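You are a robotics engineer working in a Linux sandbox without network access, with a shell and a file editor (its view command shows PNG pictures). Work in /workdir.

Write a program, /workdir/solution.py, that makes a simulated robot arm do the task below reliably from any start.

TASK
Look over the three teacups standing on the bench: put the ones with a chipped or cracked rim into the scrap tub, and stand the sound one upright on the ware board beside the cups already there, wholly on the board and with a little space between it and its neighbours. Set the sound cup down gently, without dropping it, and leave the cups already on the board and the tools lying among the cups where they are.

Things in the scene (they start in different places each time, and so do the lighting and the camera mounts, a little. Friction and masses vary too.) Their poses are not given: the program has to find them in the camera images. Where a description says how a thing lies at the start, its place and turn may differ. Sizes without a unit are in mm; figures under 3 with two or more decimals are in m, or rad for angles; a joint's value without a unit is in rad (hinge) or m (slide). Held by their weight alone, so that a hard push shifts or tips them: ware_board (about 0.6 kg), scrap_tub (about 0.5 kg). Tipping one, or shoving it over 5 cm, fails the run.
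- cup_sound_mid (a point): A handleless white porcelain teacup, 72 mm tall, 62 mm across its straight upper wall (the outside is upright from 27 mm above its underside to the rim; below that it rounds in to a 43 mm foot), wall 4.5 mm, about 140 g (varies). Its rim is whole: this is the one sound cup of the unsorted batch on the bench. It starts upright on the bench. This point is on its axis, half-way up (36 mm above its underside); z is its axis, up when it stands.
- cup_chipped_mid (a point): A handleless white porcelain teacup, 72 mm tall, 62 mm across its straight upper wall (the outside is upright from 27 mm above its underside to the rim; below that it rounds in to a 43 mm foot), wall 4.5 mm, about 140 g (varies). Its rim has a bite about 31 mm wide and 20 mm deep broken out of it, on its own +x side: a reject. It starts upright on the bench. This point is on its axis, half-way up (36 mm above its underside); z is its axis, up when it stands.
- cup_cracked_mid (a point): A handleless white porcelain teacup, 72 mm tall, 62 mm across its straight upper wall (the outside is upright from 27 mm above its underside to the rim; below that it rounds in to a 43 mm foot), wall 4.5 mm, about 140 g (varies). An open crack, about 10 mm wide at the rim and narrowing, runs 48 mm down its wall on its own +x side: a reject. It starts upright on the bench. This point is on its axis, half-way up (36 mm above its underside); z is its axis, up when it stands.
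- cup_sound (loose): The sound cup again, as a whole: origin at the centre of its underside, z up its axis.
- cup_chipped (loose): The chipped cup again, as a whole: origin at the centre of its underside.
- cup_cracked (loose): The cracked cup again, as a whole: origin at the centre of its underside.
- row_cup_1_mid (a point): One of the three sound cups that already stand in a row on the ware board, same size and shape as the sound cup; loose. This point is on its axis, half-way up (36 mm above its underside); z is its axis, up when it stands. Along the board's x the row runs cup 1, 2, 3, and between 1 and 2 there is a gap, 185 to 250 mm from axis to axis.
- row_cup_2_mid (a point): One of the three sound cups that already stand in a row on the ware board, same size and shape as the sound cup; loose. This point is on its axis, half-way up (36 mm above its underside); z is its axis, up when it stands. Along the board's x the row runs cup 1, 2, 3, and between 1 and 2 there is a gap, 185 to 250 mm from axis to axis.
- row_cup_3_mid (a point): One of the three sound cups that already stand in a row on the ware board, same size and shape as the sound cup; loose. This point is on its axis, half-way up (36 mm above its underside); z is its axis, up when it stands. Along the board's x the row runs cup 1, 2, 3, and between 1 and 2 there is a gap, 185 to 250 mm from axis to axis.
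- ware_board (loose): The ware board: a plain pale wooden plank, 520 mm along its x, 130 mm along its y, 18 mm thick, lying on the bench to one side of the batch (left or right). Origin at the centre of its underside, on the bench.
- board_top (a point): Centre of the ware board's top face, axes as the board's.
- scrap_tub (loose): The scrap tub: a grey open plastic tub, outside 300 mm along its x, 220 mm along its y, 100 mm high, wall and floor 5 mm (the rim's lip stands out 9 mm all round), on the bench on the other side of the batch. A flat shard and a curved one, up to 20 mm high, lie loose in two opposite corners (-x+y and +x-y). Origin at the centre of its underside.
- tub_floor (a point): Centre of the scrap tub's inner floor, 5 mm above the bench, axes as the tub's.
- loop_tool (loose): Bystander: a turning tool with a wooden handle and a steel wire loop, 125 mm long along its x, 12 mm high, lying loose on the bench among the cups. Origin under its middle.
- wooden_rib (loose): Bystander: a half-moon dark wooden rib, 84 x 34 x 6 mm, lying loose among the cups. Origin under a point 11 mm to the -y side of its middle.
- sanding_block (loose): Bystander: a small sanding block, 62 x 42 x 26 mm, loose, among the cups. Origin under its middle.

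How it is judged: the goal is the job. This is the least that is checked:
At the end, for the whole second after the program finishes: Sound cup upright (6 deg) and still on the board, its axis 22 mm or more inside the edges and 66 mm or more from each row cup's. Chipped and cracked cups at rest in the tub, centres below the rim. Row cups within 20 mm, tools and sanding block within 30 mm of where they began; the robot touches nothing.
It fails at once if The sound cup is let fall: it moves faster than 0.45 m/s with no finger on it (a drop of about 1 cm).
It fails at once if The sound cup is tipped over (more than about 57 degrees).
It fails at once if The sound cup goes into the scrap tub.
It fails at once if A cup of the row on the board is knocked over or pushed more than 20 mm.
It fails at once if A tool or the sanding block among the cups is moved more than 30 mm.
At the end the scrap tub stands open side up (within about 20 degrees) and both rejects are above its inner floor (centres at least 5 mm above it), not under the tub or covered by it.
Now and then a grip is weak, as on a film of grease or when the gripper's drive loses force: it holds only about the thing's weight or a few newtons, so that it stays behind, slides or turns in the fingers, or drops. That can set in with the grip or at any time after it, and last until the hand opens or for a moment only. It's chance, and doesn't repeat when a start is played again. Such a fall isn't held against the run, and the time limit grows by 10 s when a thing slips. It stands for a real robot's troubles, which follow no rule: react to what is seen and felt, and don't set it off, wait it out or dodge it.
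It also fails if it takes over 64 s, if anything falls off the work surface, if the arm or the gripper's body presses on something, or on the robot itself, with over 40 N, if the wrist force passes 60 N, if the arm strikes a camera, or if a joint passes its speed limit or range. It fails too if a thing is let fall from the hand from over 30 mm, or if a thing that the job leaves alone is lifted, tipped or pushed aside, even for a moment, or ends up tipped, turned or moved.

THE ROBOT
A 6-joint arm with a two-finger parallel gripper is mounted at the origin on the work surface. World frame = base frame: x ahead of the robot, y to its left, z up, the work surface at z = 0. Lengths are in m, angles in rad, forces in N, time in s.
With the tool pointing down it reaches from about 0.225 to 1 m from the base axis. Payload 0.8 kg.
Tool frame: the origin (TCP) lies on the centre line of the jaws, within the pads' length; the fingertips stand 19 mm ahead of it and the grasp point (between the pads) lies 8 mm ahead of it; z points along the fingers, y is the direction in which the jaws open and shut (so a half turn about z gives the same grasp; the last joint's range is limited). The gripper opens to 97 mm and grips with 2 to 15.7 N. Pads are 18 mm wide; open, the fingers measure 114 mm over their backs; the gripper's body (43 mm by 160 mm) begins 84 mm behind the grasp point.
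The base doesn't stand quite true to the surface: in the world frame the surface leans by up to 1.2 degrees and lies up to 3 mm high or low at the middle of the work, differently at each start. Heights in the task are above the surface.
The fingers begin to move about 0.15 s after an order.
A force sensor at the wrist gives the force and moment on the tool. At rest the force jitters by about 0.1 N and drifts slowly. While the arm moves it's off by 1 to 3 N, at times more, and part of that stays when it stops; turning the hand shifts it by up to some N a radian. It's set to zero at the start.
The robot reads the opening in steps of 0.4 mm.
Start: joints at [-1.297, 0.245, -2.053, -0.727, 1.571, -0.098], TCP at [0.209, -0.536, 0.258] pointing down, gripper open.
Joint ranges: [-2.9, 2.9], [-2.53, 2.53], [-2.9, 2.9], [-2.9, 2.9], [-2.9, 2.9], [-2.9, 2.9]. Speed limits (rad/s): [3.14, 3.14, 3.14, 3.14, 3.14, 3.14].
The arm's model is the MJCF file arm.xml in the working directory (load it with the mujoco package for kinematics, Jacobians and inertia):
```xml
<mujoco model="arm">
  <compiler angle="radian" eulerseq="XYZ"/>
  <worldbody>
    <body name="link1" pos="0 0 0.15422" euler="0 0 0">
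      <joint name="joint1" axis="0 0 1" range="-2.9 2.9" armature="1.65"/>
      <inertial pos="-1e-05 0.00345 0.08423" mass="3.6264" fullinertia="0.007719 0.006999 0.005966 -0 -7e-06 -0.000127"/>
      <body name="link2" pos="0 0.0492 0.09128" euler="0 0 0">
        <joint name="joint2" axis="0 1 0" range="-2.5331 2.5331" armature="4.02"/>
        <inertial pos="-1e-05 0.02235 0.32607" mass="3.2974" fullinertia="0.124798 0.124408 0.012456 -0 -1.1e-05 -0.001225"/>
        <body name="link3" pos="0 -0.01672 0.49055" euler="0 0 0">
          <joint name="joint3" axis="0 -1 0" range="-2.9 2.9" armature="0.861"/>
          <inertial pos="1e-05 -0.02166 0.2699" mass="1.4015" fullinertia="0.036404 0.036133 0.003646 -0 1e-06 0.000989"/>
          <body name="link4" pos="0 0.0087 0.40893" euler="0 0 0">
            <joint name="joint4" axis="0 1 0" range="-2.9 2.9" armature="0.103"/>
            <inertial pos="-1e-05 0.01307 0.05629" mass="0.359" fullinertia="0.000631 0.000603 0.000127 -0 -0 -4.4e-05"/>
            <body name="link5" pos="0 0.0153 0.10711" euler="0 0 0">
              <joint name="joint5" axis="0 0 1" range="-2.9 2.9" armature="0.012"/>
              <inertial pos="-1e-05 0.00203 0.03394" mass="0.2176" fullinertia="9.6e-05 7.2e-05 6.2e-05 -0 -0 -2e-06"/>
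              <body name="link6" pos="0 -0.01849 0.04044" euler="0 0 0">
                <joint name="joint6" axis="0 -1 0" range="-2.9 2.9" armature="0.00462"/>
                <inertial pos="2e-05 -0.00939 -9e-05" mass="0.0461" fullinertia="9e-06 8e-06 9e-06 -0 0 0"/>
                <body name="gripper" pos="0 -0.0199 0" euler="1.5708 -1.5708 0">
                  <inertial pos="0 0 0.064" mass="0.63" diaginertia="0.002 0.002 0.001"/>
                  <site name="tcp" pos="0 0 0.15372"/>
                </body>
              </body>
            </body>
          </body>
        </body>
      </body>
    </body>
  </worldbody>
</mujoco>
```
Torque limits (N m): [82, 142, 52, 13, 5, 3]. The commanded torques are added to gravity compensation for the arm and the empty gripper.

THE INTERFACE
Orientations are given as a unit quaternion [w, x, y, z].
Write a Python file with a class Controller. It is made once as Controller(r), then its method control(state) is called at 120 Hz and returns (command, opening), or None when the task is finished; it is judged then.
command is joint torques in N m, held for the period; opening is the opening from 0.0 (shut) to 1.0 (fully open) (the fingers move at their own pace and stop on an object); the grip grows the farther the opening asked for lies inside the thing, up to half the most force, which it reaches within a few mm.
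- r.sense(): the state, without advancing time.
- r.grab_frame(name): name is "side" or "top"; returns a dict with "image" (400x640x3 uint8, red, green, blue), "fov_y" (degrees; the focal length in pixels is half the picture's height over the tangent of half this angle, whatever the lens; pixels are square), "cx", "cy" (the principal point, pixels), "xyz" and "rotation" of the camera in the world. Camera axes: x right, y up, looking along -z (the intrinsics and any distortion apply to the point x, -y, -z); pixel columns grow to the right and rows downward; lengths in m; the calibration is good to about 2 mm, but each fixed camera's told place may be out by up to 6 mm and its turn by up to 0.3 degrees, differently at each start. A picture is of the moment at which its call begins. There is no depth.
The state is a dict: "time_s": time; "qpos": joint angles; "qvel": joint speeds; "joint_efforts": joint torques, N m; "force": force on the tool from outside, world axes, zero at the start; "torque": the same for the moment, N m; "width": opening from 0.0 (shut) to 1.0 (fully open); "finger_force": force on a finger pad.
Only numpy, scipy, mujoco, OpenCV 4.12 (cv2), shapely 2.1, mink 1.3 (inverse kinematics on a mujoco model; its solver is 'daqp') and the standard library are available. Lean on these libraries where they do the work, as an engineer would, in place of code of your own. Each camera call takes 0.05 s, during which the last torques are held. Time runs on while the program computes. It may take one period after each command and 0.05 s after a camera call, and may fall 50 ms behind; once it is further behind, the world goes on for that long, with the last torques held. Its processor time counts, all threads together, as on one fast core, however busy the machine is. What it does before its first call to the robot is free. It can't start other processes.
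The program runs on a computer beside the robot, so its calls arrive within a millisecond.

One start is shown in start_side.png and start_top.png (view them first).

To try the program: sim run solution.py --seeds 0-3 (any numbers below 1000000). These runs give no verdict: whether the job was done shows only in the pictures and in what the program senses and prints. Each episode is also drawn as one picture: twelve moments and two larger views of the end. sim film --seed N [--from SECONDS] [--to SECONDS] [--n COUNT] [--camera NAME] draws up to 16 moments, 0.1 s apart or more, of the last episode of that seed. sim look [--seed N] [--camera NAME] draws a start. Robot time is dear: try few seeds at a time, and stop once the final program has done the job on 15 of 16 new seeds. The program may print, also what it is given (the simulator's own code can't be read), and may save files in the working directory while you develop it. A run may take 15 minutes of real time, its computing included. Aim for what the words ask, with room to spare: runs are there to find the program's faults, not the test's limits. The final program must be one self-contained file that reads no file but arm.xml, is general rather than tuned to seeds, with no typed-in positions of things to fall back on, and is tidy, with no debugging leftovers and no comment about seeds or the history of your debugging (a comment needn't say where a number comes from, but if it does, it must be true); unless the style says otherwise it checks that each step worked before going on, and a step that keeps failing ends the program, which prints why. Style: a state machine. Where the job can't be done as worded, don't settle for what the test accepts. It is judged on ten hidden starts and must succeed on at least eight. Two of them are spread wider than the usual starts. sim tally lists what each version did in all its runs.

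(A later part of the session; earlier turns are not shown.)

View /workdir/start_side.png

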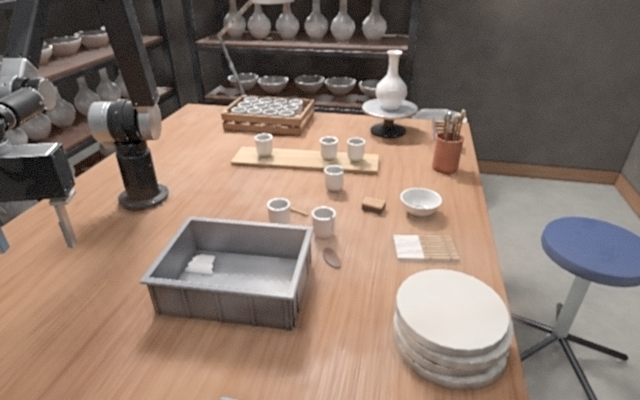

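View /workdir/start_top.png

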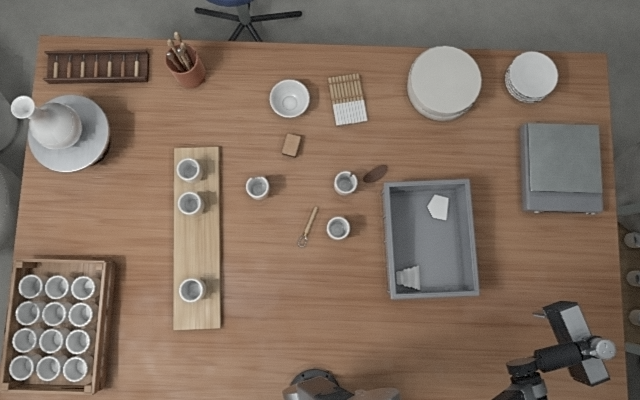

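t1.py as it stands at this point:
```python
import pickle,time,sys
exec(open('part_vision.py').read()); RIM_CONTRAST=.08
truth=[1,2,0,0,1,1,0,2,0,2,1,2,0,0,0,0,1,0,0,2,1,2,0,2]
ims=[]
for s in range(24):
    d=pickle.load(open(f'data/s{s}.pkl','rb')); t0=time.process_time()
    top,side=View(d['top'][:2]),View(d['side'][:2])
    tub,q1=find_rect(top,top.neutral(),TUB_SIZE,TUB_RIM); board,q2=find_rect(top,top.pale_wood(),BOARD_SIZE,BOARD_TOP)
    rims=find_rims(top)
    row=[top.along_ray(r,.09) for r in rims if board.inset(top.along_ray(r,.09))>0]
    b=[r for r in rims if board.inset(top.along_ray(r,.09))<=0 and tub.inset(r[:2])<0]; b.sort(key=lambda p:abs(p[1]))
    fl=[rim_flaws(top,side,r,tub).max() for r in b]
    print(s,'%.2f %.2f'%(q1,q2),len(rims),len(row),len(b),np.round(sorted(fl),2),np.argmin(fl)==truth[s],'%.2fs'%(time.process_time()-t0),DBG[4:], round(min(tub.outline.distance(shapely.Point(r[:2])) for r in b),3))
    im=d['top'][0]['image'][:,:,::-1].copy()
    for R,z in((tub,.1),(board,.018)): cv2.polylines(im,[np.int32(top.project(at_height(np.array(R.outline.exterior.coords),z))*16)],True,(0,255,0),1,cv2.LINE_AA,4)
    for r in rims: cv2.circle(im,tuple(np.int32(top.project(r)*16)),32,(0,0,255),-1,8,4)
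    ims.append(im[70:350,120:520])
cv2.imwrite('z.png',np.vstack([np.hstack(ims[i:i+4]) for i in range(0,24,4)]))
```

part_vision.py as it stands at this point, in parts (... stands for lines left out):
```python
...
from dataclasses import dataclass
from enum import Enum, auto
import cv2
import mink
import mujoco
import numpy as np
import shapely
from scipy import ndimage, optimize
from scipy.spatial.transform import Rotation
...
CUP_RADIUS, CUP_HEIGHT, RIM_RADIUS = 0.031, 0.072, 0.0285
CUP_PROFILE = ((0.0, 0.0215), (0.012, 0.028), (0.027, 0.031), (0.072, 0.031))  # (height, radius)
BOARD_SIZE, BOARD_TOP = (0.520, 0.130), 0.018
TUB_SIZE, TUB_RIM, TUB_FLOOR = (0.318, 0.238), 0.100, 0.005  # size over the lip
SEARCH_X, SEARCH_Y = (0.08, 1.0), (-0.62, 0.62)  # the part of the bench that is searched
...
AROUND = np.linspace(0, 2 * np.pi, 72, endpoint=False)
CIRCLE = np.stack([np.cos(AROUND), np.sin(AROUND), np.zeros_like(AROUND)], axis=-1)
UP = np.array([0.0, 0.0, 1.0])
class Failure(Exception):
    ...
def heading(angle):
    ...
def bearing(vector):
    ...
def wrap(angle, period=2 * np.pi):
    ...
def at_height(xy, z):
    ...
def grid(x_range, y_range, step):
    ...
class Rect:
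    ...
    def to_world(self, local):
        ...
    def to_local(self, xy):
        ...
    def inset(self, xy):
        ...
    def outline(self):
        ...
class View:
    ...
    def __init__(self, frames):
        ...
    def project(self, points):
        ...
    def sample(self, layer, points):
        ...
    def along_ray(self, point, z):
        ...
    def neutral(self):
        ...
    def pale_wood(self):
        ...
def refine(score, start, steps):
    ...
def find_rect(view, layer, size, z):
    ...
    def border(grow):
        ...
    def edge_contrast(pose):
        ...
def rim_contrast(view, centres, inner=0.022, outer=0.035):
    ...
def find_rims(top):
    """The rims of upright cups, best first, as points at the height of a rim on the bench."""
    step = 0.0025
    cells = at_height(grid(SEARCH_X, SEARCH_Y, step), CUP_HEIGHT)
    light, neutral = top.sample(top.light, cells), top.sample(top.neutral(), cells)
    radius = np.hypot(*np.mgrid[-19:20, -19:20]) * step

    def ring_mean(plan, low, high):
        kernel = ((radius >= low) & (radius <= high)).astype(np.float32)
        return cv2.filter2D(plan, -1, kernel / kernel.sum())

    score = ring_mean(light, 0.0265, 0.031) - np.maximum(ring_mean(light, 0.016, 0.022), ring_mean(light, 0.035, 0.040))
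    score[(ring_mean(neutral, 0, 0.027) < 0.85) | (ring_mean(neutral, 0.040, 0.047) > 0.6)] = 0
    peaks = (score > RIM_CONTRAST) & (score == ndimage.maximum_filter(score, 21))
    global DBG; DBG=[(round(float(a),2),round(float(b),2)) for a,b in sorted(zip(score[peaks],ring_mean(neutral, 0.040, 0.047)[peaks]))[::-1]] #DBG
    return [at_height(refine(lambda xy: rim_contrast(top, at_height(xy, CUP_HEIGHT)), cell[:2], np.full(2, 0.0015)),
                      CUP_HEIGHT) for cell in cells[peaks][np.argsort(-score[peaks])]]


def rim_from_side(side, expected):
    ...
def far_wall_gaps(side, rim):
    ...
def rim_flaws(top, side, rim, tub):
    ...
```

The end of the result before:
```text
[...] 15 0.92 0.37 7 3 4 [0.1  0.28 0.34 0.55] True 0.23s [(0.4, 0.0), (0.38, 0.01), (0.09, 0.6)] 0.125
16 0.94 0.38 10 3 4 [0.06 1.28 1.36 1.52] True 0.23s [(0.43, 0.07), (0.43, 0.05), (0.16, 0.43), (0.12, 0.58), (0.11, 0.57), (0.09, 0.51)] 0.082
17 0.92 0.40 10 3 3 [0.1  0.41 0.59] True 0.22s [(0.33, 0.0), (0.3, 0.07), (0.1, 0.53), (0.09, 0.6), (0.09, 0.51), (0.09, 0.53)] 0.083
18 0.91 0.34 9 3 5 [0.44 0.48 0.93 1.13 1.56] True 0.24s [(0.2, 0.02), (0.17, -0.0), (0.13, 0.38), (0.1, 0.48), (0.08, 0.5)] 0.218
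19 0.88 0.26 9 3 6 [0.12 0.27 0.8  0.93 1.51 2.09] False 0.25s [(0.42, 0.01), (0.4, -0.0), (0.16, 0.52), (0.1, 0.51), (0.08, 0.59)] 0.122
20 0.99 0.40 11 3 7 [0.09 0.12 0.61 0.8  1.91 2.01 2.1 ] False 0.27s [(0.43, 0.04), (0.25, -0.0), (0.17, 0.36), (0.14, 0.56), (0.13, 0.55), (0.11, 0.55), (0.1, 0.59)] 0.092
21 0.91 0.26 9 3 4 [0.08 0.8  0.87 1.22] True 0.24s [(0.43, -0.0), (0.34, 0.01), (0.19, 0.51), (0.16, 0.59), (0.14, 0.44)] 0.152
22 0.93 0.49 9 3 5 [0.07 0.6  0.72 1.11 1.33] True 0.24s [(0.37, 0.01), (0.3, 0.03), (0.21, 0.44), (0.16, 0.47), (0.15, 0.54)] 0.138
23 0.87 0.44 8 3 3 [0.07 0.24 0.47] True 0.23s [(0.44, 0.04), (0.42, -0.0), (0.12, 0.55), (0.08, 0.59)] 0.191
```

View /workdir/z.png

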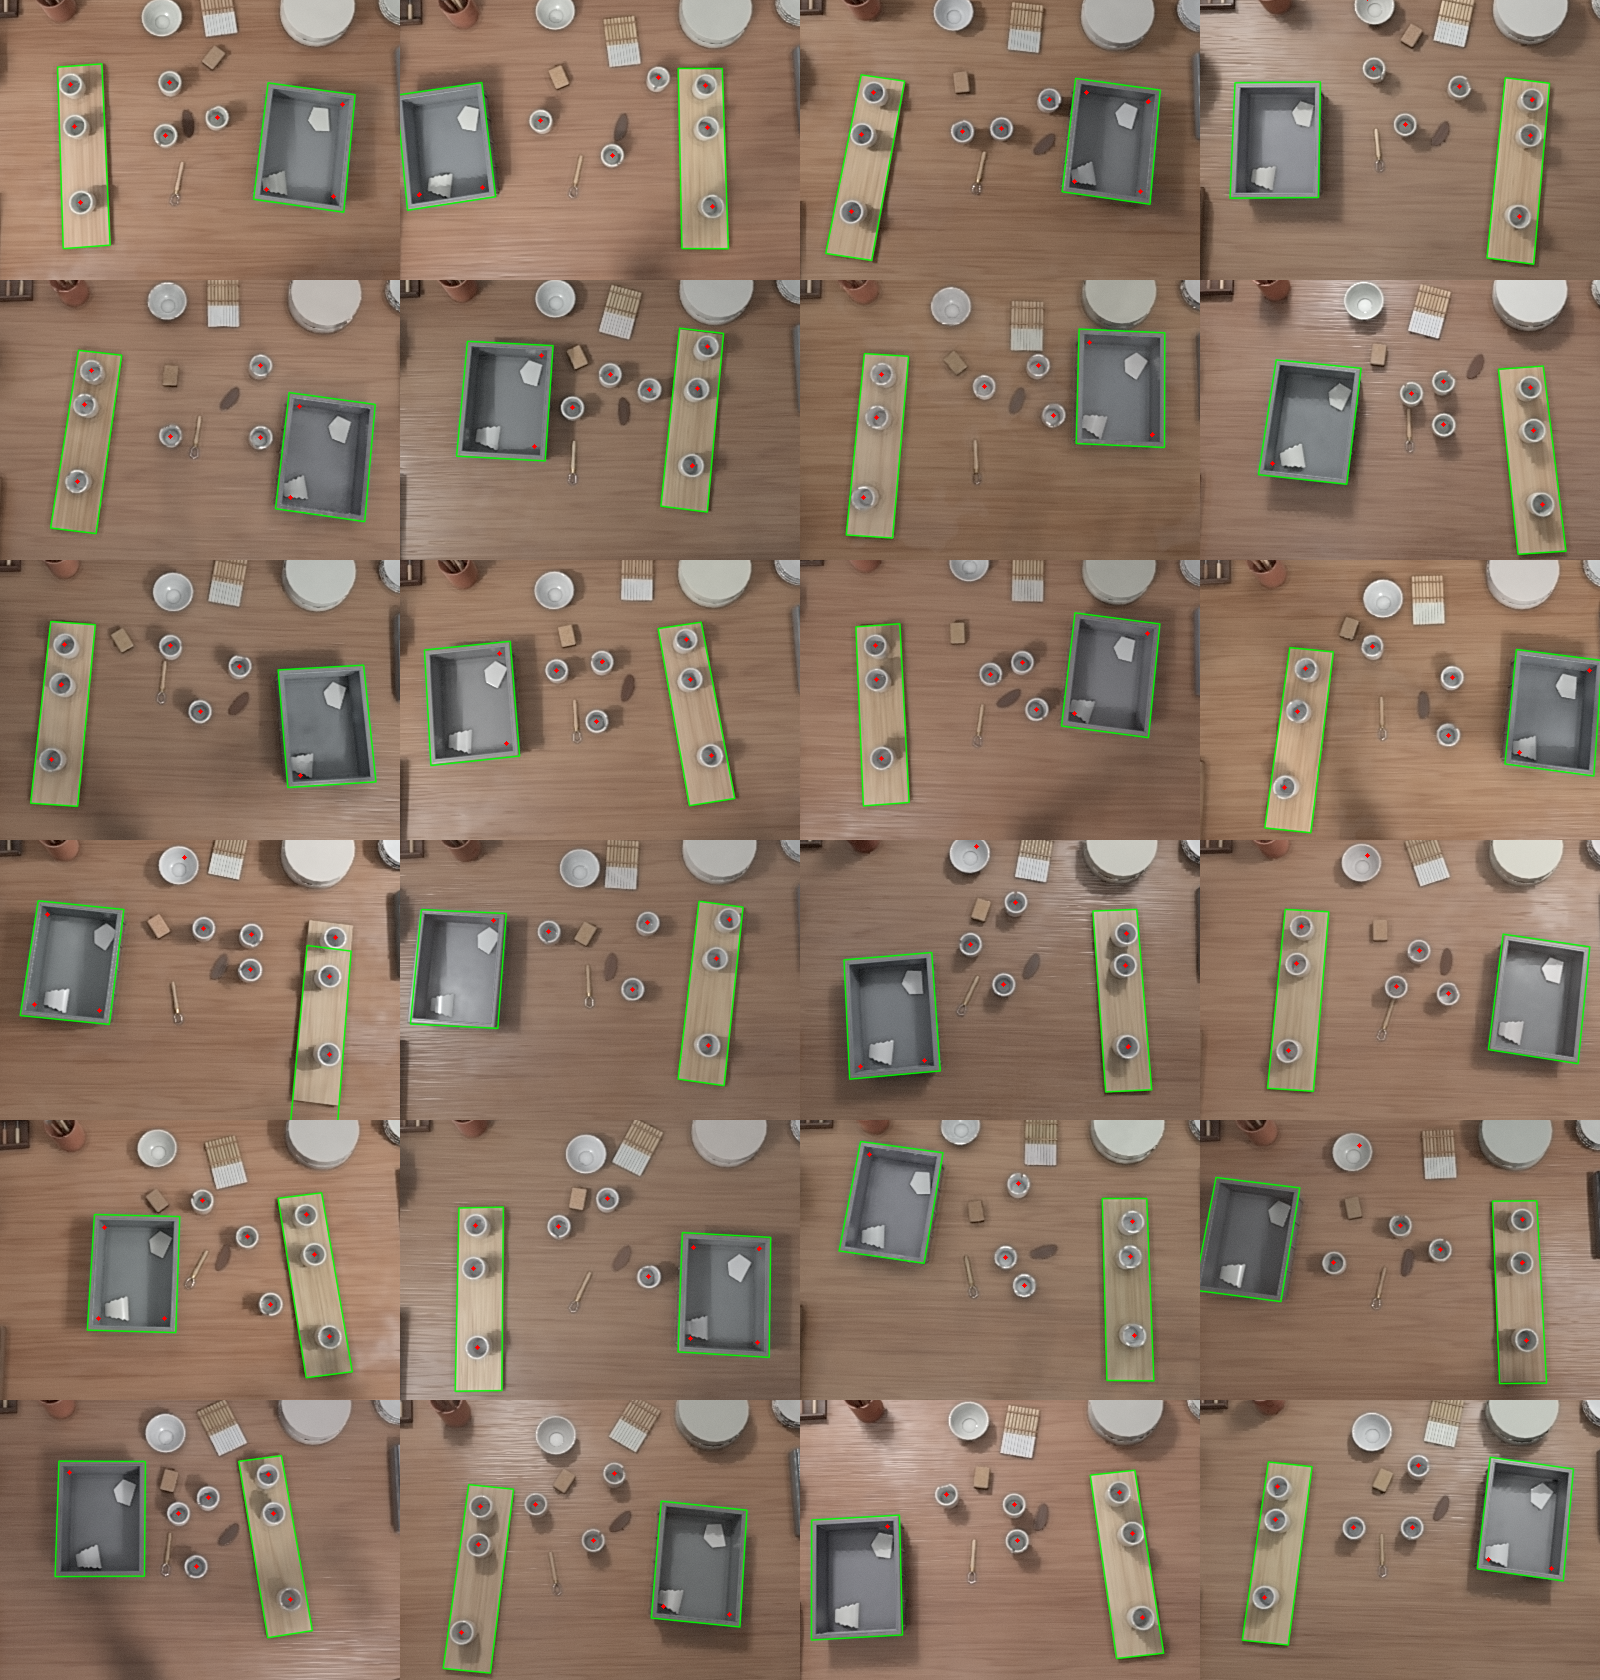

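```bash
cd /workdir; python - <<'E'
s=open('part_vision.py').read()
s=s.replace("    score[(ring_mean(neutral, 0, 0.027) < 0.85) | (ring_mean(neutral, 0.040, 0.047) > 0.6)] = 0\n","    score -= 0.3 * ring_mean(neutral, 0.040, 0.047)  # a cup has wood round it, and none inside it\n    score[ring_mean(neutral, 0, 0.027) < 0.85] = 0\n")
s='\n'.join(l for l in s.split('\n') if '#DBG' not in l)
s=s.replace("#CONST\n",'''# The hand.  Heights of the hand are those of its fingertips.
FINGERTIP, MAX_OPENING, FINGER_SPAN = 0.019, 0.097, 0.114
OPEN, SHUT = 1.0, 0.0
GRIP_HEIGHT = 0.035         # on a standing cup: on its straight wall, and above the sanding block
FALLEN_GRIP_HEIGHT = 0.018  # on a cup that has fallen over
TRAVEL_HEIGHT = 0.145       # empty, above the tub and all cups
LOOK_POINT = (0.26, 0.0, 0.20)  # drawn back out of both cameras' way
HELD_WIDTH = (0.054, 0.085)

# Heights of a carried cup's underside.  It is carried low, so that a slip does little harm.
LOW_CARRY, TUB_CARRY = 0.048, 0.130
FREE_PACE, CARRY_PACE = (0.75, 2.5), (0.30, 1.2)  # (peak speed, peak acceleration)
TURN_SPEED, WRIST_RANGE = 2.3, 2.4

RIM_CONTRAST = 0.08  # least contrast of a rim
FLAW_FREE, FLAWED = 0.22, 0.38  # limits on rim_flaws
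GAP_SEEN = 0.07      # limit on far_wall_gaps
MAX_TRIES = 4
''')
open('part_vision.py','w').write(s)
E
cat > part_rest.py <<'E'


def find_fallen_cup(top, before, allowed):
    """The centre and axis direction of a cup lying on its side, where the earlier view shows no white thing."""
    step = 0.003
    cells = grid(SEARCH_X, SEARCH_Y, step)
    points = at_height(cells, CUP_RADIUS)
    white = top.sample(top.neutral(), points)
    fresh = white * np.maximum(1 - top.sample(before, points), 0)
    disc = (np.hypot(*np.mgrid[-10:11, -10:11]) * step <= 0.028).astype(np.float32)
    cover = cv2.filter2D(fresh, -1, disc / disc.sum()) * allowed(cells)
    if cover.max() < 0.6:
        return None
    centre = cells[np.unravel_index(cover.argmax(), cover.shape)]
    near = np.linalg.norm(cells - centre, axis=-1) < 0.065
    pixels, weight = top.project(points[near]), fresh[near] - 0.5

    def overlap(pose):
        axis, across = at_height(heading(pose[2]), 0), at_height(heading(pose[2] + np.pi / 2), 0)
        hoop = CIRCLE[::4, :1] * across + CIRCLE[::4, 1:2] * UP
        skin = [at_height(pose[:2], CUP_RADIUS) + (h - CUP_HEIGHT / 2) * axis + r * hoop for h, r in CUP_PROFILE]
        silhouette = shapely.multipoints(top.project(np.vstack(skin))).convex_hull
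        return weight @ shapely.contains_xy(silhouette, *pixels.T)

    fits = [refine(overlap, np.append(centre, angle), np.array([0.004, 0.004, 0.2])) for angle in AROUND[::9]]
    pose = max(fits, key=overlap)
    return pose[:2], pose[2]


def free_place_in_tub(top, tub):
    """The place on the tub's floor, with room for the fingers along the tub, that is farthest from its contents."""
    step = 0.004
    local = grid((-0.132, 0.133), (-0.092, 0.093), step)
    light = top.sample(top.light, at_height(tub.to_world(local), 0.025))
    room = ndimage.distance_transform_edt(light < np.median(light) + 0.3, sampling=step)
    fits = np.all(np.abs(local) <= (0.068, 0.048), axis=-1)
    return tub.to_world(local[fits][room[fits].argmax()])


# ---------------------------------------------------------------- planning

def jaw_direction(xy, obstacles, preferred):
    """The direction of the jaws that keeps the open fingers clear of the obstacles, and near to the preferred one."""
    angles = preferred + np.radians(np.arange(-90, 90, 5))
    reach = heading(angles).T * FINGER_SPAN / 2
    room = shapely.distance(shapely.linestrings(np.stack([xy - reach, xy + reach], axis=1)), obstacles)
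    return angles[np.argmax(np.minimum(room, 0.045) - 0.003 * np.abs(angles - preferred))]


def route(start, goal, obstacles):
    """A short way for a held cup round the obstacles, as a line with up to two bends, and its least clearance."""
    def room(a, b):
        a, b = np.broadcast_arrays(a, b)
        return shapely.distance(shapely.linestrings(np.stack([a, b], axis=-2)), obstacles)

    wanted = min(0.065, room(start, start) - 0.001, room(goal, goal) - 0.001)
    if room(start, goal) >= wanted:
        return [goal], wanted
    first = start + np.vstack([r * CIRCLE[::4, :2] for r in (0.06, 0.13, 0.22)])[:, None]
    second = goal + np.vstack([r * CIRCLE[::6, :2] for r in (0.001, 0.09, 0.18)])[None]
    least = np.minimum(np.minimum(room(start, first), room(first, second)), room(second, goal))
    length = sum(np.linalg.norm(b - a, axis=-1) for a, b in ((start, first), (first, second), (second, goal)))
    i, j = np.unravel_index(np.argmin(length + 50 * np.maximum(wanted - least, 0)), least.shape)
    return [first[i, 0], second[0, j], goal], least[i, j]


# ---------------------------------------------------------------- arm

class Arm:
    """Tracks a pose (x, y, fingertip height, jaw direction) with the tool pointing down."""

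    BANDWIDTH = np.array([22.0, 22.0, 24.0, 28.0, 32.0, 32.0])  # rad/s
    TORQUE_LIMIT = np.array([82.0, 142.0, 52.0, 13.0, 5.0, 3.0])
    PERIOD = 1 / 120

    def __init__(self):
        self.model = mujoco.MjModel.from_xml_path("arm.xml")
        self.model.opt.gravity[:] = 0  # the robot compensates for gravity itself
        self.data = mujoco.MjData(self.model)
        self.configuration = mink.Configuration(self.model)
        self.task = mink.FrameTask("tcp", "site", position_cost=1.0, orientation_cost=0.5)
        self.limits = [mink.ConfigurationLimit(self.model)]
        self.integral = np.zeros(6)
        self.velocity = np.zeros(6)
        self.pose = self.reference = None

    def start(self, qpos):
        self.configuration.update(qpos)
        self.reference = self.configuration.q
        tool = self.configuration.get_transform_frame_to_world("tcp", "site")
        self.pose = np.append(tool.translation() - FINGERTIP * UP, bearing(tool.rotation().as_matrix()[:, 1]))

    def wrist_angle(self, xy, jaw):
        """About where the last joint will stand at this place and jaw direction."""
        return self.reference[5] + (bearing(xy) - bearing(self.pose[:2])) - (jaw - self.pose[3])

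    def equivalent_jaw(self, xy, jaw):
        """The same grasp, by half turns, with the least turning within the last joint's range."""
        options = self.pose[3] + wrap(jaw - self.pose[3], np.pi) + np.array([0, -np.pi, np.pi])
        return min(options, key=lambda a: abs(a - self.pose[3]) + 10 * (abs(self.wrist_angle(xy, a)) > WRIST_RANGE))

    def torque(self, state):
        """Computed torque with integral action, towards self.pose."""
        cos, sin = heading(self.pose[3])
        rotation = mink.SO3.from_matrix(np.array([[-sin, cos, 0], [cos, sin, 0], [0, 0, -1]]))
        self.task.set_target(mink.SE3.from_rotation_and_translation(rotation, self.pose[:3] + FINGERTIP * UP))
        for _ in range(2):
            step = mink.solve_ik(self.configuration, [self.task], 1.0, "daqp", damping=1e-9, limits=self.limits)
            self.configuration.integrate_inplace(step, 1.0)
        velocity = (self.configuration.q - self.reference) / self.PERIOD
        acceleration = np.clip((velocity - self.velocity) / self.PERIOD, -15, 15)
        self.reference, self.velocity = self.configuration.q, velocity

        error, gain = self.reference - state["qpos"], self.BANDWIDTH
        self.integral = np.clip(self.integral + 0.2 * gain ** 3 * error * self.PERIOD, -30, 30)
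        feedback = gain ** 2 * error + 1.7 * gain * (velocity - state["qvel"])
        return self.inverse_dynamics(state, acceleration + feedback + self.integral)

    def resting_torque(self, state):
        """A torque that may be held for a while with the arm at rest."""
        return self.inverse_dynamics(state, np.zeros(6))

    def inverse_dynamics(self, state, acceleration):
        self.data.qpos[:], self.data.qvel[:], self.data.qacc[:] = state["qpos"], state["qvel"], acceleration
        mujoco.mj_inverse(self.model, self.data)
        return np.clip(self.data.qfrc_inverse, -self.TORQUE_LIMIT, self.TORQUE_LIMIT)


class Path:
    """Minimum-jerk moves from pose to pose, overlapped a little to round the corners."""

    def __init__(self, poses, pace):
        self.origin, self.steps = np.array(poses[0]), np.diff(poses, axis=0)
        length, turn = np.linalg.norm(self.steps[:, :3], axis=1), np.abs(self.steps[:, 3])
        self.spans = np.max([1.875 * length / pace[0], np.sqrt(5.8 * length / pace[1]),
                             1.875 * turn / TURN_SPEED, np.sqrt(5.8 * turn / 20), 0 * turn + 0.02], axis=0)
        overlap = 0.35 * np.minimum(self.spans[:-1], self.spans[1:])
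        self.starts = np.append(0, np.cumsum(self.spans[:-1] - overlap))
        self.duration = self.starts[-1] + self.spans[-1]

    def __call__(self, time):
        u = np.clip((time - self.starts) / self.spans, 0, 1)
        return self.origin + (u ** 3 * (10 - 15 * u + 6 * u ** 2)) @ self.steps


# ---------------------------------------------------------------- the job

class Step(Enum):
    SURVEY = auto()
    CHOOSE = auto()
    APPROACH = auto()
    GRASP = auto()
    LIFT = auto()
    INSPECT = auto()
    CARRY = auto()
    SET_DOWN = auto()
    RELEASE = auto()
    RETREAT = auto()
    RECOVER = auto()
    DONE = auto()


class Place(Enum):
    BENCH = auto()
    TUB = auto()
    BOARD = auto()


@dataclass(eq=False)
class Cup:
    """What is known of one cup of the batch."""
    xy: np.ndarray
    flaw: float                 # the strongest evidence of damage at first sight
    goal: Place = None          # None until its rim has been judged
    place: Place = Place.BENCH
    base: float = 0.0           # height of what it stands on
    axis: float = None          # direction of its axis if it has fallen over
    tries: int = 0

    @property
    def grip_height(self):
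        return GRIP_HEIGHT if self.axis is None else FALLEN_GRIP_HEIGHT


class Controller:
    """Each Step is a generator method that yields once per control period and returns the next Step."""

    def __init__(self, r):
        self.robot = r
        self.arm = Arm()
        self.state = None
        self.opening = OPEN
        self.resting = False
        self.tub = self.board = self.row = self.gap = self.scenery = None
        self.top = self.side = None
        self.cups, self.cup, self.target = [], None, None
        self.machine = self.run()

    def control(self, state):
        self.state = state
        if self.arm.pose is None:
            self.arm.start(state["qpos"])
        try:
            next(self.machine)
        except StopIteration:
            return None
        torque = self.arm.resting_torque(self.state) if self.resting else self.arm.torque(self.state)
        return torque, self.opening

    def run(self):
        step = Step.SURVEY
        try:
            while step is not Step.DONE:
                step = yield from getattr(self, step.name.lower())()
            self.report("done: both rejects are in the tub and the sound cup stands on the board")
        except Failure as failure:
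            self.report(f"giving up in {step.name}: {failure}")

    def report(self, text):
        print(f"{self.state['time_s']:5.1f} s  {text}")

    # ---- moving and sensing

    @property
    def width(self):
        return self.state["width"] * MAX_OPENING

    def cup_lost(self):
        return self.width < HELD_WIDTH[0]

    def wait(self, seconds, until=lambda: False):
        end = self.state["time_s"] + seconds
        while self.state["time_s"] < end and not until():
            yield

    def move(self, poses, pace, stop=lambda: False):
        """Goes through the poses, or brakes along the way once stop() holds.  True if it arrived."""
        path = Path([self.arm.pose, *poses], pace)
        clock, rate, braking = 0.0, 1.0, False
        while clock < path.duration and rate > 0:
            braking = braking or stop()
            rate -= braking * Arm.PERIOD / 0.1
            clock += max(rate, 0) * Arm.PERIOD
            self.arm.pose = path(clock)
            yield
        return not braking

    def lower(self, height, speed, force, stop=lambda: False):
        """Goes straight down until the wrist feels a push from below.  True if it did."""
        forces, rate = [], 0.0
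        while self.arm.pose[2] > height and not stop():
            forces.append(self.state["force"][2])
            if len(forces) > 2 and np.mean(forces[-2:]) - np.median(forces[-60:]) > force:
                return True
            rate = min(rate + 0.4 * Arm.PERIOD, speed)
            self.arm.pose[2] -= rate * Arm.PERIOD
            yield
        return False

    def raised(self, height):
        return np.array([*self.arm.pose[:2], height, self.arm.pose[3]])

    def look(self, camera, frames=2):
        """A view taken with the arm at rest."""
        self.resting = True
        yield
        view = View([self.robot.grab_frame(camera) for _ in range(frames)])
        yield
        self.resting = False
        return view

    def obstacles(self, with_tub=True):
        """The outlines of the tall things near the hand's way, but for the cup being handled."""
        others = [c.xy for c in self.cups if c is not self.cup and c.place is not Place.TUB]
        cups = shapely.multipoints([*self.row, *others]).buffer(CUP_RADIUS, quad_segs=4)
        return cups.union(self.tub.outline) if with_tub else cups

    # ---- the steps

    def survey(self):
        """Finds the things at first, and later finds where the cup last handled has ended up."""
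        for _ in range(MAX_TRIES):
            self.top = yield from self.look("top")
            self.side = yield from self.look("side")
            trouble = self.track_cups() if self.cups else self.find_things()
            yield
            if trouble is None:
                return Step.CHOOSE
            yield from self.wait(0.3)
        raise Failure(trouble)

    def find_things(self):
        top = self.top
        self.tub, tub_contrast = find_rect(top, top.neutral(), TUB_SIZE, TUB_RIM)
        self.board, board_contrast = find_rect(top, top.pale_wood(), BOARD_SIZE, BOARD_TOP)
        if tub_contrast < 0.4 or board_contrast < 0.1:
            return "cannot find the scrap tub and the ware board"
        row, batch = [], []
        for rim in find_rims(top):
            on_board = top.along_ray(rim, BOARD_TOP + CUP_HEIGHT)
            if np.all(np.abs(self.board.to_local(on_board)) < (0.65 * BOARD_SIZE[0], 0.5 * BOARD_SIZE[1])):
                row.append(on_board)
            elif self.tub.inset(rim[:2]) < 0:
                batch.append(rim)
        if len(row) < 3 or len(batch) < 3:
            return f"found {len(row)} cups on the board and {len(batch)} on the bench, not three and three"
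        self.row = np.array(sorted(row[:3], key=lambda xy: self.board.to_local(xy)[0]))
        widest = np.linalg.norm(np.diff(self.row, axis=0), axis=1).argmax()
        self.gap = self.row[widest:widest + 2].mean(axis=0)
        self.cups = [Cup(rim[:2], rim_flaws(top, self.side, rim, self.tub).max()) for rim in batch[:3]]
        self.cups.sort(key=lambda cup: -cup.flaw)
        self.report("signs of damage: " + ", ".join(f"{c.flaw:.2f} at {c.xy.round(3)}" for c in self.cups))
        if self.cups[2].flaw < FLAW_FREE:  # the light shows a whole rim as whole, so a marked one is damaged
            for cup in self.cups[:2]:
                if cup.flaw > max(FLAWED, 2.5 * self.cups[2].flaw):
                    cup.goal = Place.TUB
        self.scenery = top.neutral()
        for cup in self.cups:
            cv2.circle(self.scenery, top.project(at_height(cup.xy, CUP_HEIGHT / 2)).astype(int), 20, 0, -1)
        return None

    def track_cups(self):
        top, cup = self.top, self.cup
        rims = [rim for rim in find_rims(top)
                if self.tub.inset(rim[:2]) < 0 and top.sample(self.scenery, rim + 0.01 * CIRCLE).mean() < 0.5]
        standing = []
        for rim in rims:
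            on_board = top.along_ray(rim, BOARD_TOP + CUP_HEIGHT)
            standing.append((on_board, BOARD_TOP) if self.board.inset(on_board) > 0 else (rim[:2], 0.0))
        others = [c for c in self.cups if c is not cup and c.place is not Place.TUB]
        for other in others:
            standing.sort(key=lambda s: np.linalg.norm(s[0] - other.xy))
            if standing and np.linalg.norm(standing[0][0] - other.xy) < 0.04:
                other.xy = standing.pop(0)[0]
        if cup.place is Place.TUB:
            return None
        standing.sort(key=lambda s: np.linalg.norm(s[0] - cup.xy))
        if standing:
            (cup.xy, cup.base), cup.axis = standing[0], None
            at_goal = cup.goal is Place.BOARD and np.linalg.norm(cup.xy - self.gap) < 0.018
            cup.place = Place.BOARD if at_goal else Place.BENCH
            return None

        def allowed(xy):
            return np.all([np.linalg.norm(xy - other.xy, axis=-1) > 0.05 for other in others] + [xy[..., 0] > 0.3], axis=0)

        fallen = find_fallen_cup(top, self.scenery, allowed)
        if fallen is None:
            return "a cup has gone out of sight"
        (cup.xy, cup.axis), cup.base, cup.place = fallen, 0.0, Place.BENCH
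        return None

    def choose(self):
        """Picks the next cup: the rejects first, then the doubtful ones, and the sound one last."""
        goals = [cup.goal for cup in self.cups]
        for cup in self.cups:
            if cup.goal is None and goals.count(Place.TUB) == 2:
                cup.goal = Place.BOARD
        waiting = [cup for cup in self.cups if cup.place is Place.BENCH]
        if not waiting:
            return Step.DONE
        order = {Place.TUB: 0, None: 1, Place.BOARD: 2}
        self.cup = min(waiting, key=lambda c: (order[c.goal], self.tub.outline.distance(shapely.Point(c.xy))
                                               if c.goal else -c.flaw))
        self.cup.tries += 1
        if self.cup.tries > MAX_TRIES:
            raise Failure(f"the cup at {self.cup.xy.round(3)} could not be moved in {MAX_TRIES} tries")
        if self.cup.axis is not None and self.cup.goal is not Place.TUB:
            raise Failure("a cup that may be the sound one has fallen over")
        yield
        return Step.APPROACH

    def approach(self):
        cup = self.cup
        if cup.axis is None:
            jaw = jaw_direction(cup.xy, self.obstacles(), self.arm.pose[3])
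        else:
            jaw = cup.axis + np.pi / 2
        jaw = self.arm.equivalent_jaw(cup.xy, jaw)
        yield from self.move([[*cup.xy, TRAVEL_HEIGHT, jaw], [*cup.xy, cup.base + CUP_HEIGHT + 0.016, jaw]], FREE_PACE)
        if (yield from self.lower(cup.base + cup.grip_height, 0.09, 5.0)):
            self.report("the fingers met something on the way down")
            return Step.RETREAT
        return Step.GRASP

    def grasp(self):
        self.opening = SHUT
        yield from self.wait(0.25)
        yield from self.wait(1.5, until=lambda: self.state["finger_force"] > 5 or self.cup_lost())
        yield from self.wait(0.15)
        if not HELD_WIDTH[0] < self.width < HELD_WIDTH[1]:
            self.report(f"no cup in the grip: the opening is {1000 * self.width:.0f} mm")
            return Step.RECOVER
        return Step.LIFT

    def lift(self):
        cup = self.cup
        if not (yield from self.move([self.raised(cup.grip_height + LOW_CARRY)], CARRY_PACE, self.cup_lost)):
            return Step.RECOVER
        return Step.INSPECT if cup.goal is None else Step.CARRY

    def inspect(self):
        cup = self.cup
        xy = self.arm.pose[:2].copy()
        wrist = self.arm.wrist_angle(xy, self.arm.pose[3])
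        sign = 1 if wrist > 0 else -1
        rec = []
        for w in np.linspace(sign * WRIST_RANGE, -sign * WRIST_RANGE, 12):
            jaw = self.arm.pose[3] + self.arm.wrist_angle(xy, self.arm.pose[3]) - w
            if not (yield from self.move([[*xy, self.arm.pose[2], jaw]], CARRY_PACE, self.cup_lost)):
                return Step.RECOVER
            self.resting = True
            yield
            rec.append((self.arm.pose.copy(), self.robot.grab_frame("side")))
            self.resting = False
            yield
        LOG['spin'].append((cup.flaw, rec))
        cup.goal = Place.BOARD if cup is self.cups[2] else Place.TUB
        return Step.CARRY

    def carry(self):
        """Takes the cup round the others to above its place, rising only to cross the tub's rim."""
        cup, start, jaw = self.cup, self.arm.pose[:2].copy(), self.arm.pose[3]
        low, high = cup.grip_height + LOW_CARRY, cup.grip_height + TUB_CARRY
        to_tub = cup.goal is Place.TUB
        if to_tub:
            goal = free_place_in_tub(self.top, self.tub)
            final_jaw = self.arm.equivalent_jaw(goal, self.tub.angle)
        else:
            goal = self.gap
            final_jaw = self.arm.equivalent_jaw(goal, self.board.angle + np.pi / 2)
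        bends, clearance = route(start, goal, self.obstacles(with_tub=not to_tub))
        corners = np.array([start, *bends])
        along = np.append(0, np.cumsum(np.linalg.norm(np.diff(corners, axis=0), axis=1)))
        line = shapely.LineString(corners)
        if clearance < CUP_RADIUS + 0.017:
            rise_at = 0.0
        elif to_tub:
            near_tub = line.intersection(self.tub.outline.buffer(CUP_RADIUS + 0.03))
            rise_at = line.project(shapely.points(shapely.get_coordinates(near_tub))).min()
        else:
            rise_at = np.inf
        stops = [(s, low if s < rise_at else high) for s in along[1:]]
        if np.isfinite(rise_at):
            stops = sorted(stops + [(rise_at, low), (rise_at, high)])
        turn_from = rise_at if to_tub else 0.0
        poses = [[*line.interpolate(s).coords[0], height, np.interp(s, [turn_from, along[-1]], [jaw, final_jaw])]
                 for s, height in stops]
        if not (yield from self.move(poses, CARRY_PACE, self.cup_lost)):
            return Step.RECOVER
        return Step.SET_DOWN

    def set_down(self):
        cup = self.cup
        floor, speed = (TUB_FLOOR, 0.06) if cup.goal is Place.TUB else (BOARD_TOP, 0.025)
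        rest = floor + cup.grip_height
        if self.arm.pose[2] > rest + 0.05:
            yield from self.move([self.raised(rest + 0.05)], CARRY_PACE, self.cup_lost)
        touched = yield from self.lower(rest - 0.016, speed, 2.0, self.cup_lost)
        if self.cup_lost():
            return Step.RECOVER
        self.report(f"set down: touch={touched} at {1000 * (self.arm.pose[2] - rest):+.1f} mm")
        cup.xy, cup.place = self.arm.pose[:2].copy(), cup.goal
        return Step.RELEASE

    def release(self):
        self.opening = OPEN
        yield from self.wait(2.0, until=lambda: self.state["width"] > 0.93)
        if self.state["width"] < 0.8:
            raise Failure("the fingers do not open")
        return Step.RETREAT

    def retreat(self):
        point = np.array(LOOK_POINT)
        jaw = self.arm.equivalent_jaw(point[:2], np.pi / 2)
        yield from self.move([self.raised(max(TRAVEL_HEIGHT, self.arm.pose[2])), [*point, jaw]], FREE_PACE)
        return Step.SURVEY

    def recover(self):
        self.report("the cup is not in the hand")
        self.cup.xy = self.arm.pose[:2].copy()
        if self.tub.inset(self.cup.xy) > 0.03:
            self.cup.place = Place.TUB
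        yield
        return Step.RELEASE
E
cat > devtail.py <<'E'

import pickle,time as _t
LOG={'t':[],'spin':[],'frames':[],'ev':[]}
_C=Controller
class _R:
    def __init__(s,r,c): s.r=r; s.c=c
    def grab_frame(s,n):
        f=s.r.grab_frame(n); LOG['frames'].append((s.c.state['time_s'],n,s.c.arm.pose.copy(),f)); return f
class Controller(_C):
    def __init__(s,r):
        super().__init__(_R(r,s)); s.name='logs/%d.pkl'%_t.time_ns(); print(s.name)
        for st in Step:
            n=st.name.lower()
            if hasattr(s,n):
                def w(f=getattr(s,n),n=n):
                    LOG['ev'].append((s.state['time_s'],n)); return (yield from f())
                setattr(s,n,w)
    def control(s,st):
        try: o=super().control(st)
        except Exception:
            import traceback; traceback.print_exc(); o=None
        LOG['t'].append(np.r_[st['time_s'],st['qpos'],s.arm.reference,s.arm.pose,st['force'],st['width']*97,st['finger_force'],st['qvel'],o[0] if o else np.zeros(6),st['torque']])
        if o is None or (st['time_s']>63 and not hasattr(s,'d')):
            s.d=1; pickle.dump(LOG,open(s.name,'wb'))
        return o
E
mkdir -p logs; cat > go.sh <<'E'
#!/bin/bash
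# usage: go.sh seeds [extra python]
cat part_vision.py part_rest.py > solution.py
(cat solution.py devtail.py; echo "$2") > dev.py
sim run dev.py --seeds $1 > log; cat log
python - <<'P'
import re,os
for b in re.split(r'(?m)^(?=seed \d+:)',open('log').read()):
    m=re.match(r'seed (\d+):.*?(logs/\d+.pkl)',b,re.S)
    if m and os.path.exists(m[2]): os.rename(m[2],f'logs/s{m[1]}.pkl')
P
E
chmod +x go.sh; cat part_vision.py part_rest.py > solution.py; python - <<'E'
from solution import *
import time
a=Arm(); q=np.array([-1.297, 0.245, -2.053, -0.727, 1.571, -0.098]); a.start(q); print(a.pose)
P=Path([a.pose,[.55,0,.145,a.pose[3]+1]],FREE_PACE); print('pred',a.wrist_angle([.55,0],a.pose[3]+1))
t0=time.time();n=0
for t in np.arange(0,P.duration,1/120):
    a.pose=P(t); a.torque(dict(qpos=a.reference,qvel=a.velocity));n+=1
print(a.reference,(time.time()-t0)/n)
E
```

```text
[ 0.20907174 -0.53539453  0.23841099 -2.76980004]
pred 0.10050604617260839
[-0.10287215  0.37724934 -2.19965181 -1.00610447  1.57079267  0.09612804] 0.0002258182189625162
```

```bash
cd /workdir; time ./go.sh 1; ls pics; cat > an.py <<'E'
import pickle,sys,numpy as np,mujoco
m=mujoco.MjModel.from_xml_path('arm.xml');d=mujoco.MjData(m)
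def fk(q): d.qpos[:]=q; mujoco.mj_kinematics(m,d); return d.site_xpos[0].copy()
L=pickle.load(open(f'logs/s{sys.argv[1]}.pkl','rb'));T=np.array(L['t']);ev=L['ev']+[(99,'')]
np.set_printoptions(precision=2,suppress=True,linewidth=200)
E=np.array([fk(r[1:7])-fk(r[7:13]) for r in T])*1e3
if len(sys.argv)>2:
    a,b,k=float(sys.argv[2]),float(sys.argv[3]),int(sys.argv[4])
    for r,e in list(zip(T,E))[::k]:
        if a<=r[0]<=b: print('%.3f'%r[0],(r[13:16]*1e3).round(1),'%.2f'%r[16],'err',e,'F',r[17:20],'w %.1f ff %.2f'%(r[20],r[21]),'M',r[34:37]*100)
else:
  for (t,n),(t2,_) in zip(ev,ev[1:]):
    k=(T[:,0]>=t)&(T[:,0]<=t2)
    print('%5.2f %-9s err max %.1f end %.1f qerr'%(t,n,np.linalg.norm(E[k],axis=1).max(),np.linalg.norm(E[k][-1])),abs(T[k,1:7]-T[k,7:13]).max(0)*1e3,'Fz %.1f..%.1f w %.1f ff %.1f dtmax %.2f'%(T[k,19].min(),T[k,19].max(),T[k,20][-1],T[k,21][-1],np.diff(T[k,0]).max(initial=0)))
E
python an.py 1
```

```text
seed 1: stopped at 20.63 s: joint 6 passed its speed limit (20.63 s, 0.19 s of it while the program computed)
  peaks (forces smoothed over 0.04 s; joint_speed as a share of its limit): {'wrist_N': 4.86, 'joint_speed': 1.1}
  printed:
    logs/1799221952573711251.pkl
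      0.2 s  signs of damage: 0.49 at [ 0.469 -0.028], 0.41 at [ 0.688 -0.165], 0.09 at [0.57 0.17]
      8.5 s  set down: touch=True at -2.3 mm
     19.3 s  set down: touch=True at +5.2 mm
seed 1 drawn, picture: /workdir/pics/film_25_1.png
1 run
film_25_1.png
look_1.png

real	0m33.369s
user	0m0.058s
sys	0m0.020s
Traceback (most recent call last):
  File "/workdir/an.py", line 4, in <module>
    L=pickle.load(open(f'logs/s{sys.argv[1]}.pkl','rb'));T=np.array(L['t']);ev=L['ev']+[(99,'')]
                  ~~~~^^^^^^^^^^^^^^^^^^^^^^^^^^^^^^^^^
FileNotFoundError: [Errno 2] No such file or directory: 'logs/s1.pkl'
```

View /workdir/pics/film_25_1.png

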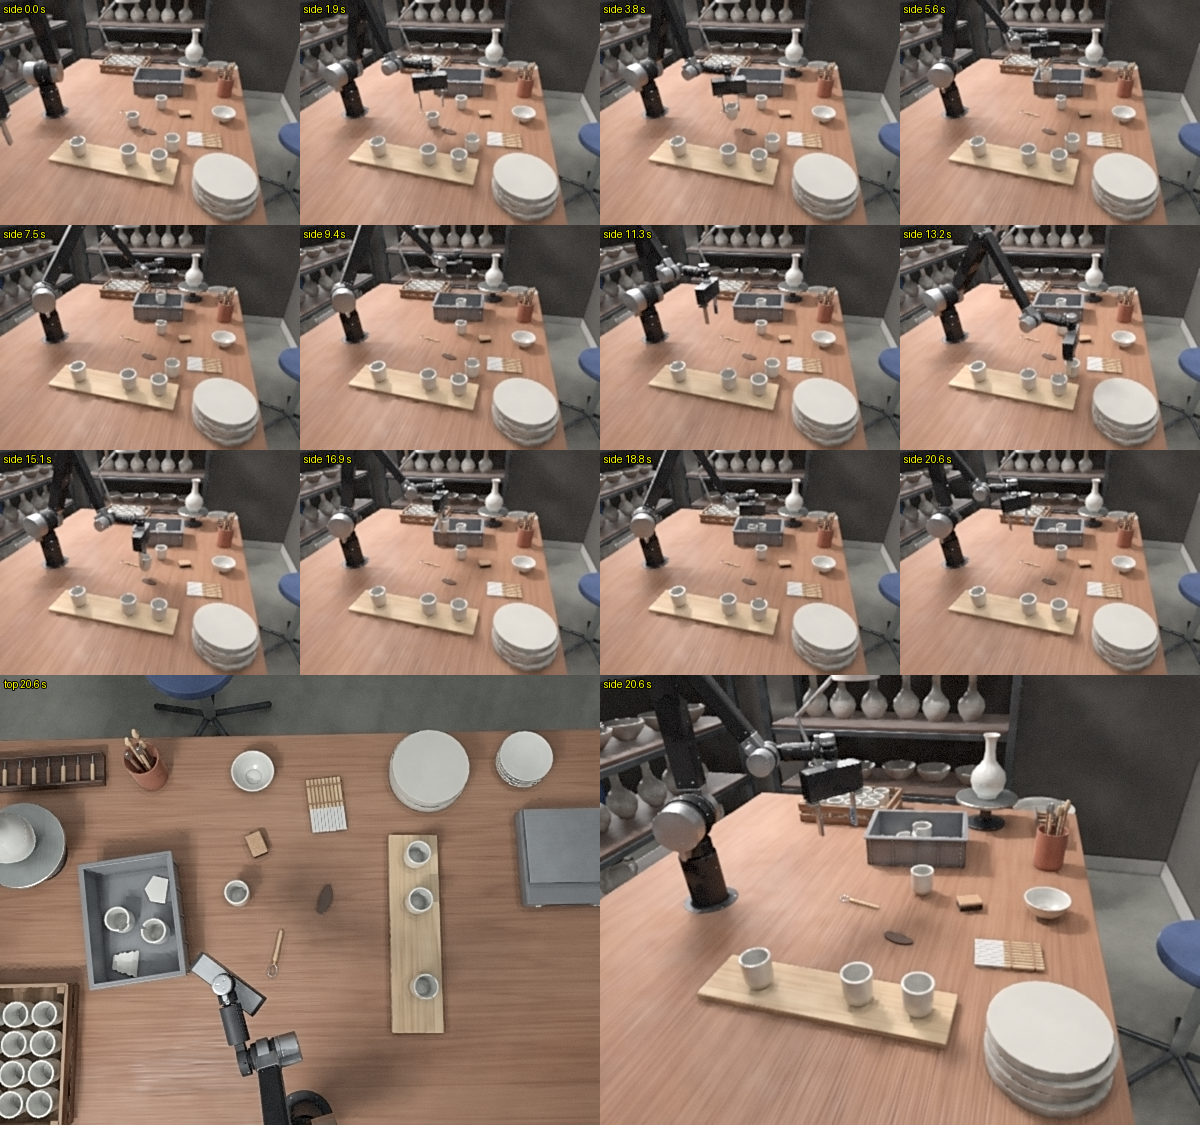

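```bash
cd /workdir; python - <<'E'
s=open('part_rest.py').read()
s=s.replace("""        self.duration = self.starts[-1] + self.spans[-1]

""","""        times, interval = np.linspace(0, self.starts[-1] + self.spans[-1], 100, retstep=True)
        x, y, _, jaw = self(times[:, None]).T
        base = np.arctan2(y, x)
        stretch = max(1.0, np.abs(np.diff([base, base - jaw])).max() / interval / TURN_SPEED)  # first and last joint
        self.starts, self.spans, self.duration = stretch * self.starts, stretch * self.spans, stretch * times[-1]

""")
open('part_rest.py','w').write(s)
s=open('devtail.py').read()
s=s.replace("LOG['ev'].append((s.state['time_s'],n));","LOG['ev'].append((s.state['time_s'],n)); (n=='choose') and pickle.dump(LOG,open(s.name,'wb'));")
open('devtail.py','w').write(s)
E
./go.sh 4; python an.py 4
```

```text
seed 4: ran (40.18 s, 0.34 s of it while the program computed)
  peaks (forces smoothed over 0.04 s; joint_speed as a share of its limit): {'wrist_N': 3.45, 'joint_speed': 0.76}
  printed:
    logs/1799222010249696293.pkl
      0.2 s  signs of damage: 0.53 at [ 0.675 -0.165], 0.53 at [ 0.47  -0.163], 0.48 at [0.471 0.088]
     14.1 s  set down: touch=True at +3.7 mm
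     28.9 s  set down: touch=True at -0.3 mm
     36.9 s  set down: touch=True at -1.8 mm
     38.8 s  done: both rejects are in the tub and the sound cup stands on the board
seed 4 drawn, picture: /workdir/pics/film_26_4.png
1 run
 0.00 survey    err max 0.0 end 0.0 qerr [0.01 0.21 1.28 3.12 0.03 0.01] Fz -0.0..0.1 w 96.9 ff 0.0 dtmax 0.14
 0.38 choose    err max 0.3 end 0.3 qerr [0.05 0.19 0.98 2.17 0.05 0.01] Fz 0.1..2.5 w 96.9 ff 0.0 dtmax 0.01
 0.38 approach  err max 4.0 end 1.0 qerr [ 4.31  7.01  9.54 18.42  0.19 42.73] Fz -4.5..3.2 w 96.9 ff 0.0 dtmax 0.01
 2.83 grasp     err max 1.8 end 1.3 qerr [ 1.04  2.54  1.26  4.58  0.44 10.62] Fz -6.5..2.8 w 64.0 ff 7.8 dtmax 0.01
 3.40 lift      err max 2.7 end 1.3 qerr [ 0.97  4.35  4.35  6.26  0.05 10.61] Fz -3.7..1.5 w 64.0 ff 7.8 dtmax 0.01
 3.88 inspect   err max 1.3 end 0.2 qerr [ 0.31  0.24  2.13  0.31  0.04 85.03] Fz -4.2..0.0 w 64.0 ff 7.8 dtmax 0.06
 9.87 carry     err max 3.9 end 0.2 qerr [ 4.66  4.5   9.12 16.63  0.19 37.77] Fz -4.4..0.6 w 64.0 ff 7.8 dtmax 0.01
12.60 set_down  err max 3.6 end 0.5 qerr [ 0.39  7.84  0.45  3.02  0.17 10.08] Fz -3.2..6.6 w 64.0 ff 7.8 dtmax 0.01
14.05 release   err max 0.7 end 0.5 qerr [ 0.4   2.13  0.56  4.08  0.3  10.09] Fz -2.6..6.6 w 90.8 ff 0.0 dtmax 0.01
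14.43 retreat   err max 4.3 end 0.3 qerr [ 4.09  5.96  8.15 14.52  0.09 63.25] Fz -2.3..1.4 w 96.9 ff 0.0 dtmax 0.01
16.74 survey    err max 0.3 end 0.3 qerr [ 1.16  0.47  0.07  0.32  0.01 12.63] Fz -0.1..0.2 w 96.9 ff 0.0 dtmax 0.11
17.04 choose    err max 0.3 end 0.3 qerr [ 1.16  0.47  0.07  0.32  0.01 12.63] Fz 0.1..0.2 w 96.9 ff 0.0 dtmax 0.01
17.05 approach  err max 6.2 end 0.7 qerr [ 8.67  8.15  8.28 11.64  0.06 64.31] Fz -1.9..2.7 w 96.9 ff 0.0 dtmax 0.01
19.31 grasp     err max 1.8 end 0.4 qerr [ 0.57  4.35  0.88  5.38  0.21 10.78] Fz -7.1..3.9 w 62.6 ff 7.8 dtmax 0.01
19.89 lift      err max 2.9 end 1.6 qerr [ 0.47  2.3   5.55  5.12  0.04 10.77] Fz -2.7..0.8 w 62.6 ff 7.8 dtmax 0.01
20.38 inspect   err max 1.6 end 0.3 qerr [ 0.5   1.02  2.83  0.57  0.06 85.28] Fz -3.3..0.1 w 62.6 ff 7.8 dtmax 0.06
25.72 carry     err max 2.9 end 0.3 qerr [ 4.83  6.62  2.74 11.56  0.12 65.06] Fz -4.0..0.6 w 62.6 ff 7.8 dtmax 0.01
27.38 set_down  err max 2.2 end 0.4 qerr [ 0.54  1.15  8.88 17.86  0.6  14.02] Fz -2.3..7.5 w 62.2 ff 7.9 dtmax 0.01
28.89 release   err max 0.7 end 0.5 qerr [ 0.57  2.01  0.62  4.31  0.6  10.73] Fz -1.6..7.5 w 90.8 ff 0.0 dtmax 0.01
29.27 retreat   err max 3.9 end 0.4 qerr [ 2.99  7.77  8.08 15.17  0.21 52.27] Fz -3.2..2.9 w 96.9 ff 0.0 dtmax 0.01
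30.98 survey    err max 0.4 end 0.4 qerr [ 1.21  0.88  0.12  0.67  0.14 11.01] Fz -0.4..-0.1 w 96.9 ff 0.0 dtmax 0.11
31.27 choose    err max 0.4 end 0.4 qerr [ 1.21  0.88  0.12  0.68  0.13 11.01] Fz -0.4..-0.3 w 96.9 ff 0.0 dtmax 0.01
31.28 approach  err max 6.1 end 1.1 qerr [ 2.48 11.42  7.98 13.41  0.22 59.84] Fz -3.4..3.4 w 96.9 ff 0.0 dtmax 0.01
32.97 grasp     err max 2.0 end 0.3 qerr [ 1.89  4.57  0.87  5.47  0.32 10.73] Fz -7.9..3.0 w 62.9 ff 7.8 dtmax 0.01
33.54 lift      err max 2.9 end 1.6 qerr [ 0.11  2.32  5.62  4.93  0.16 10.72] Fz -2.6..0.2 w 62.9 ff 7.8 dtmax 0.01
34.02 carry     err max 3.7 end 0.3 qerr [ 7.6   5.33  2.78  1.45  0.25 27.99] Fz -3.6..0.8 w 62.9 ff 7.8 dtmax 0.01
35.58 set_down  err max 2.3 end 0.3 qerr [ 0.53  0.42  4.32 11.96  0.21 11.3 ] Fz -2.1..5.1 w 62.9 ff 7.9 dtmax 0.01
36.88 release   err max 0.5 end 0.5 qerr [ 0.53  0.66  0.12  2.2   0.21 10.83] Fz -1.6..5.6 w 91.1 ff 0.0 dtmax 0.01
37.26 retreat   err max 4.3 end 0.9 qerr [ 4.69  8.67  9.29 17.7   0.28 58.4 ] Fz -2.8..2.4 w 96.9 ff 0.0 dtmax 0.01
38.53 survey    err max 0.9 end 0.9 qerr [ 3.51  1.89  0.77  0.82  0.16 16.17] Fz -0.3..0.0 w 96.9 ff 0.0 dtmax 0.11
38.77 choose    err max 0.9 end 0.9 qerr [ 3.49  1.87  0.76  0.81  0.13 16.14] Fz -0.1..-0.1 w 96.9 ff 0.0 dtmax 0.00
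```

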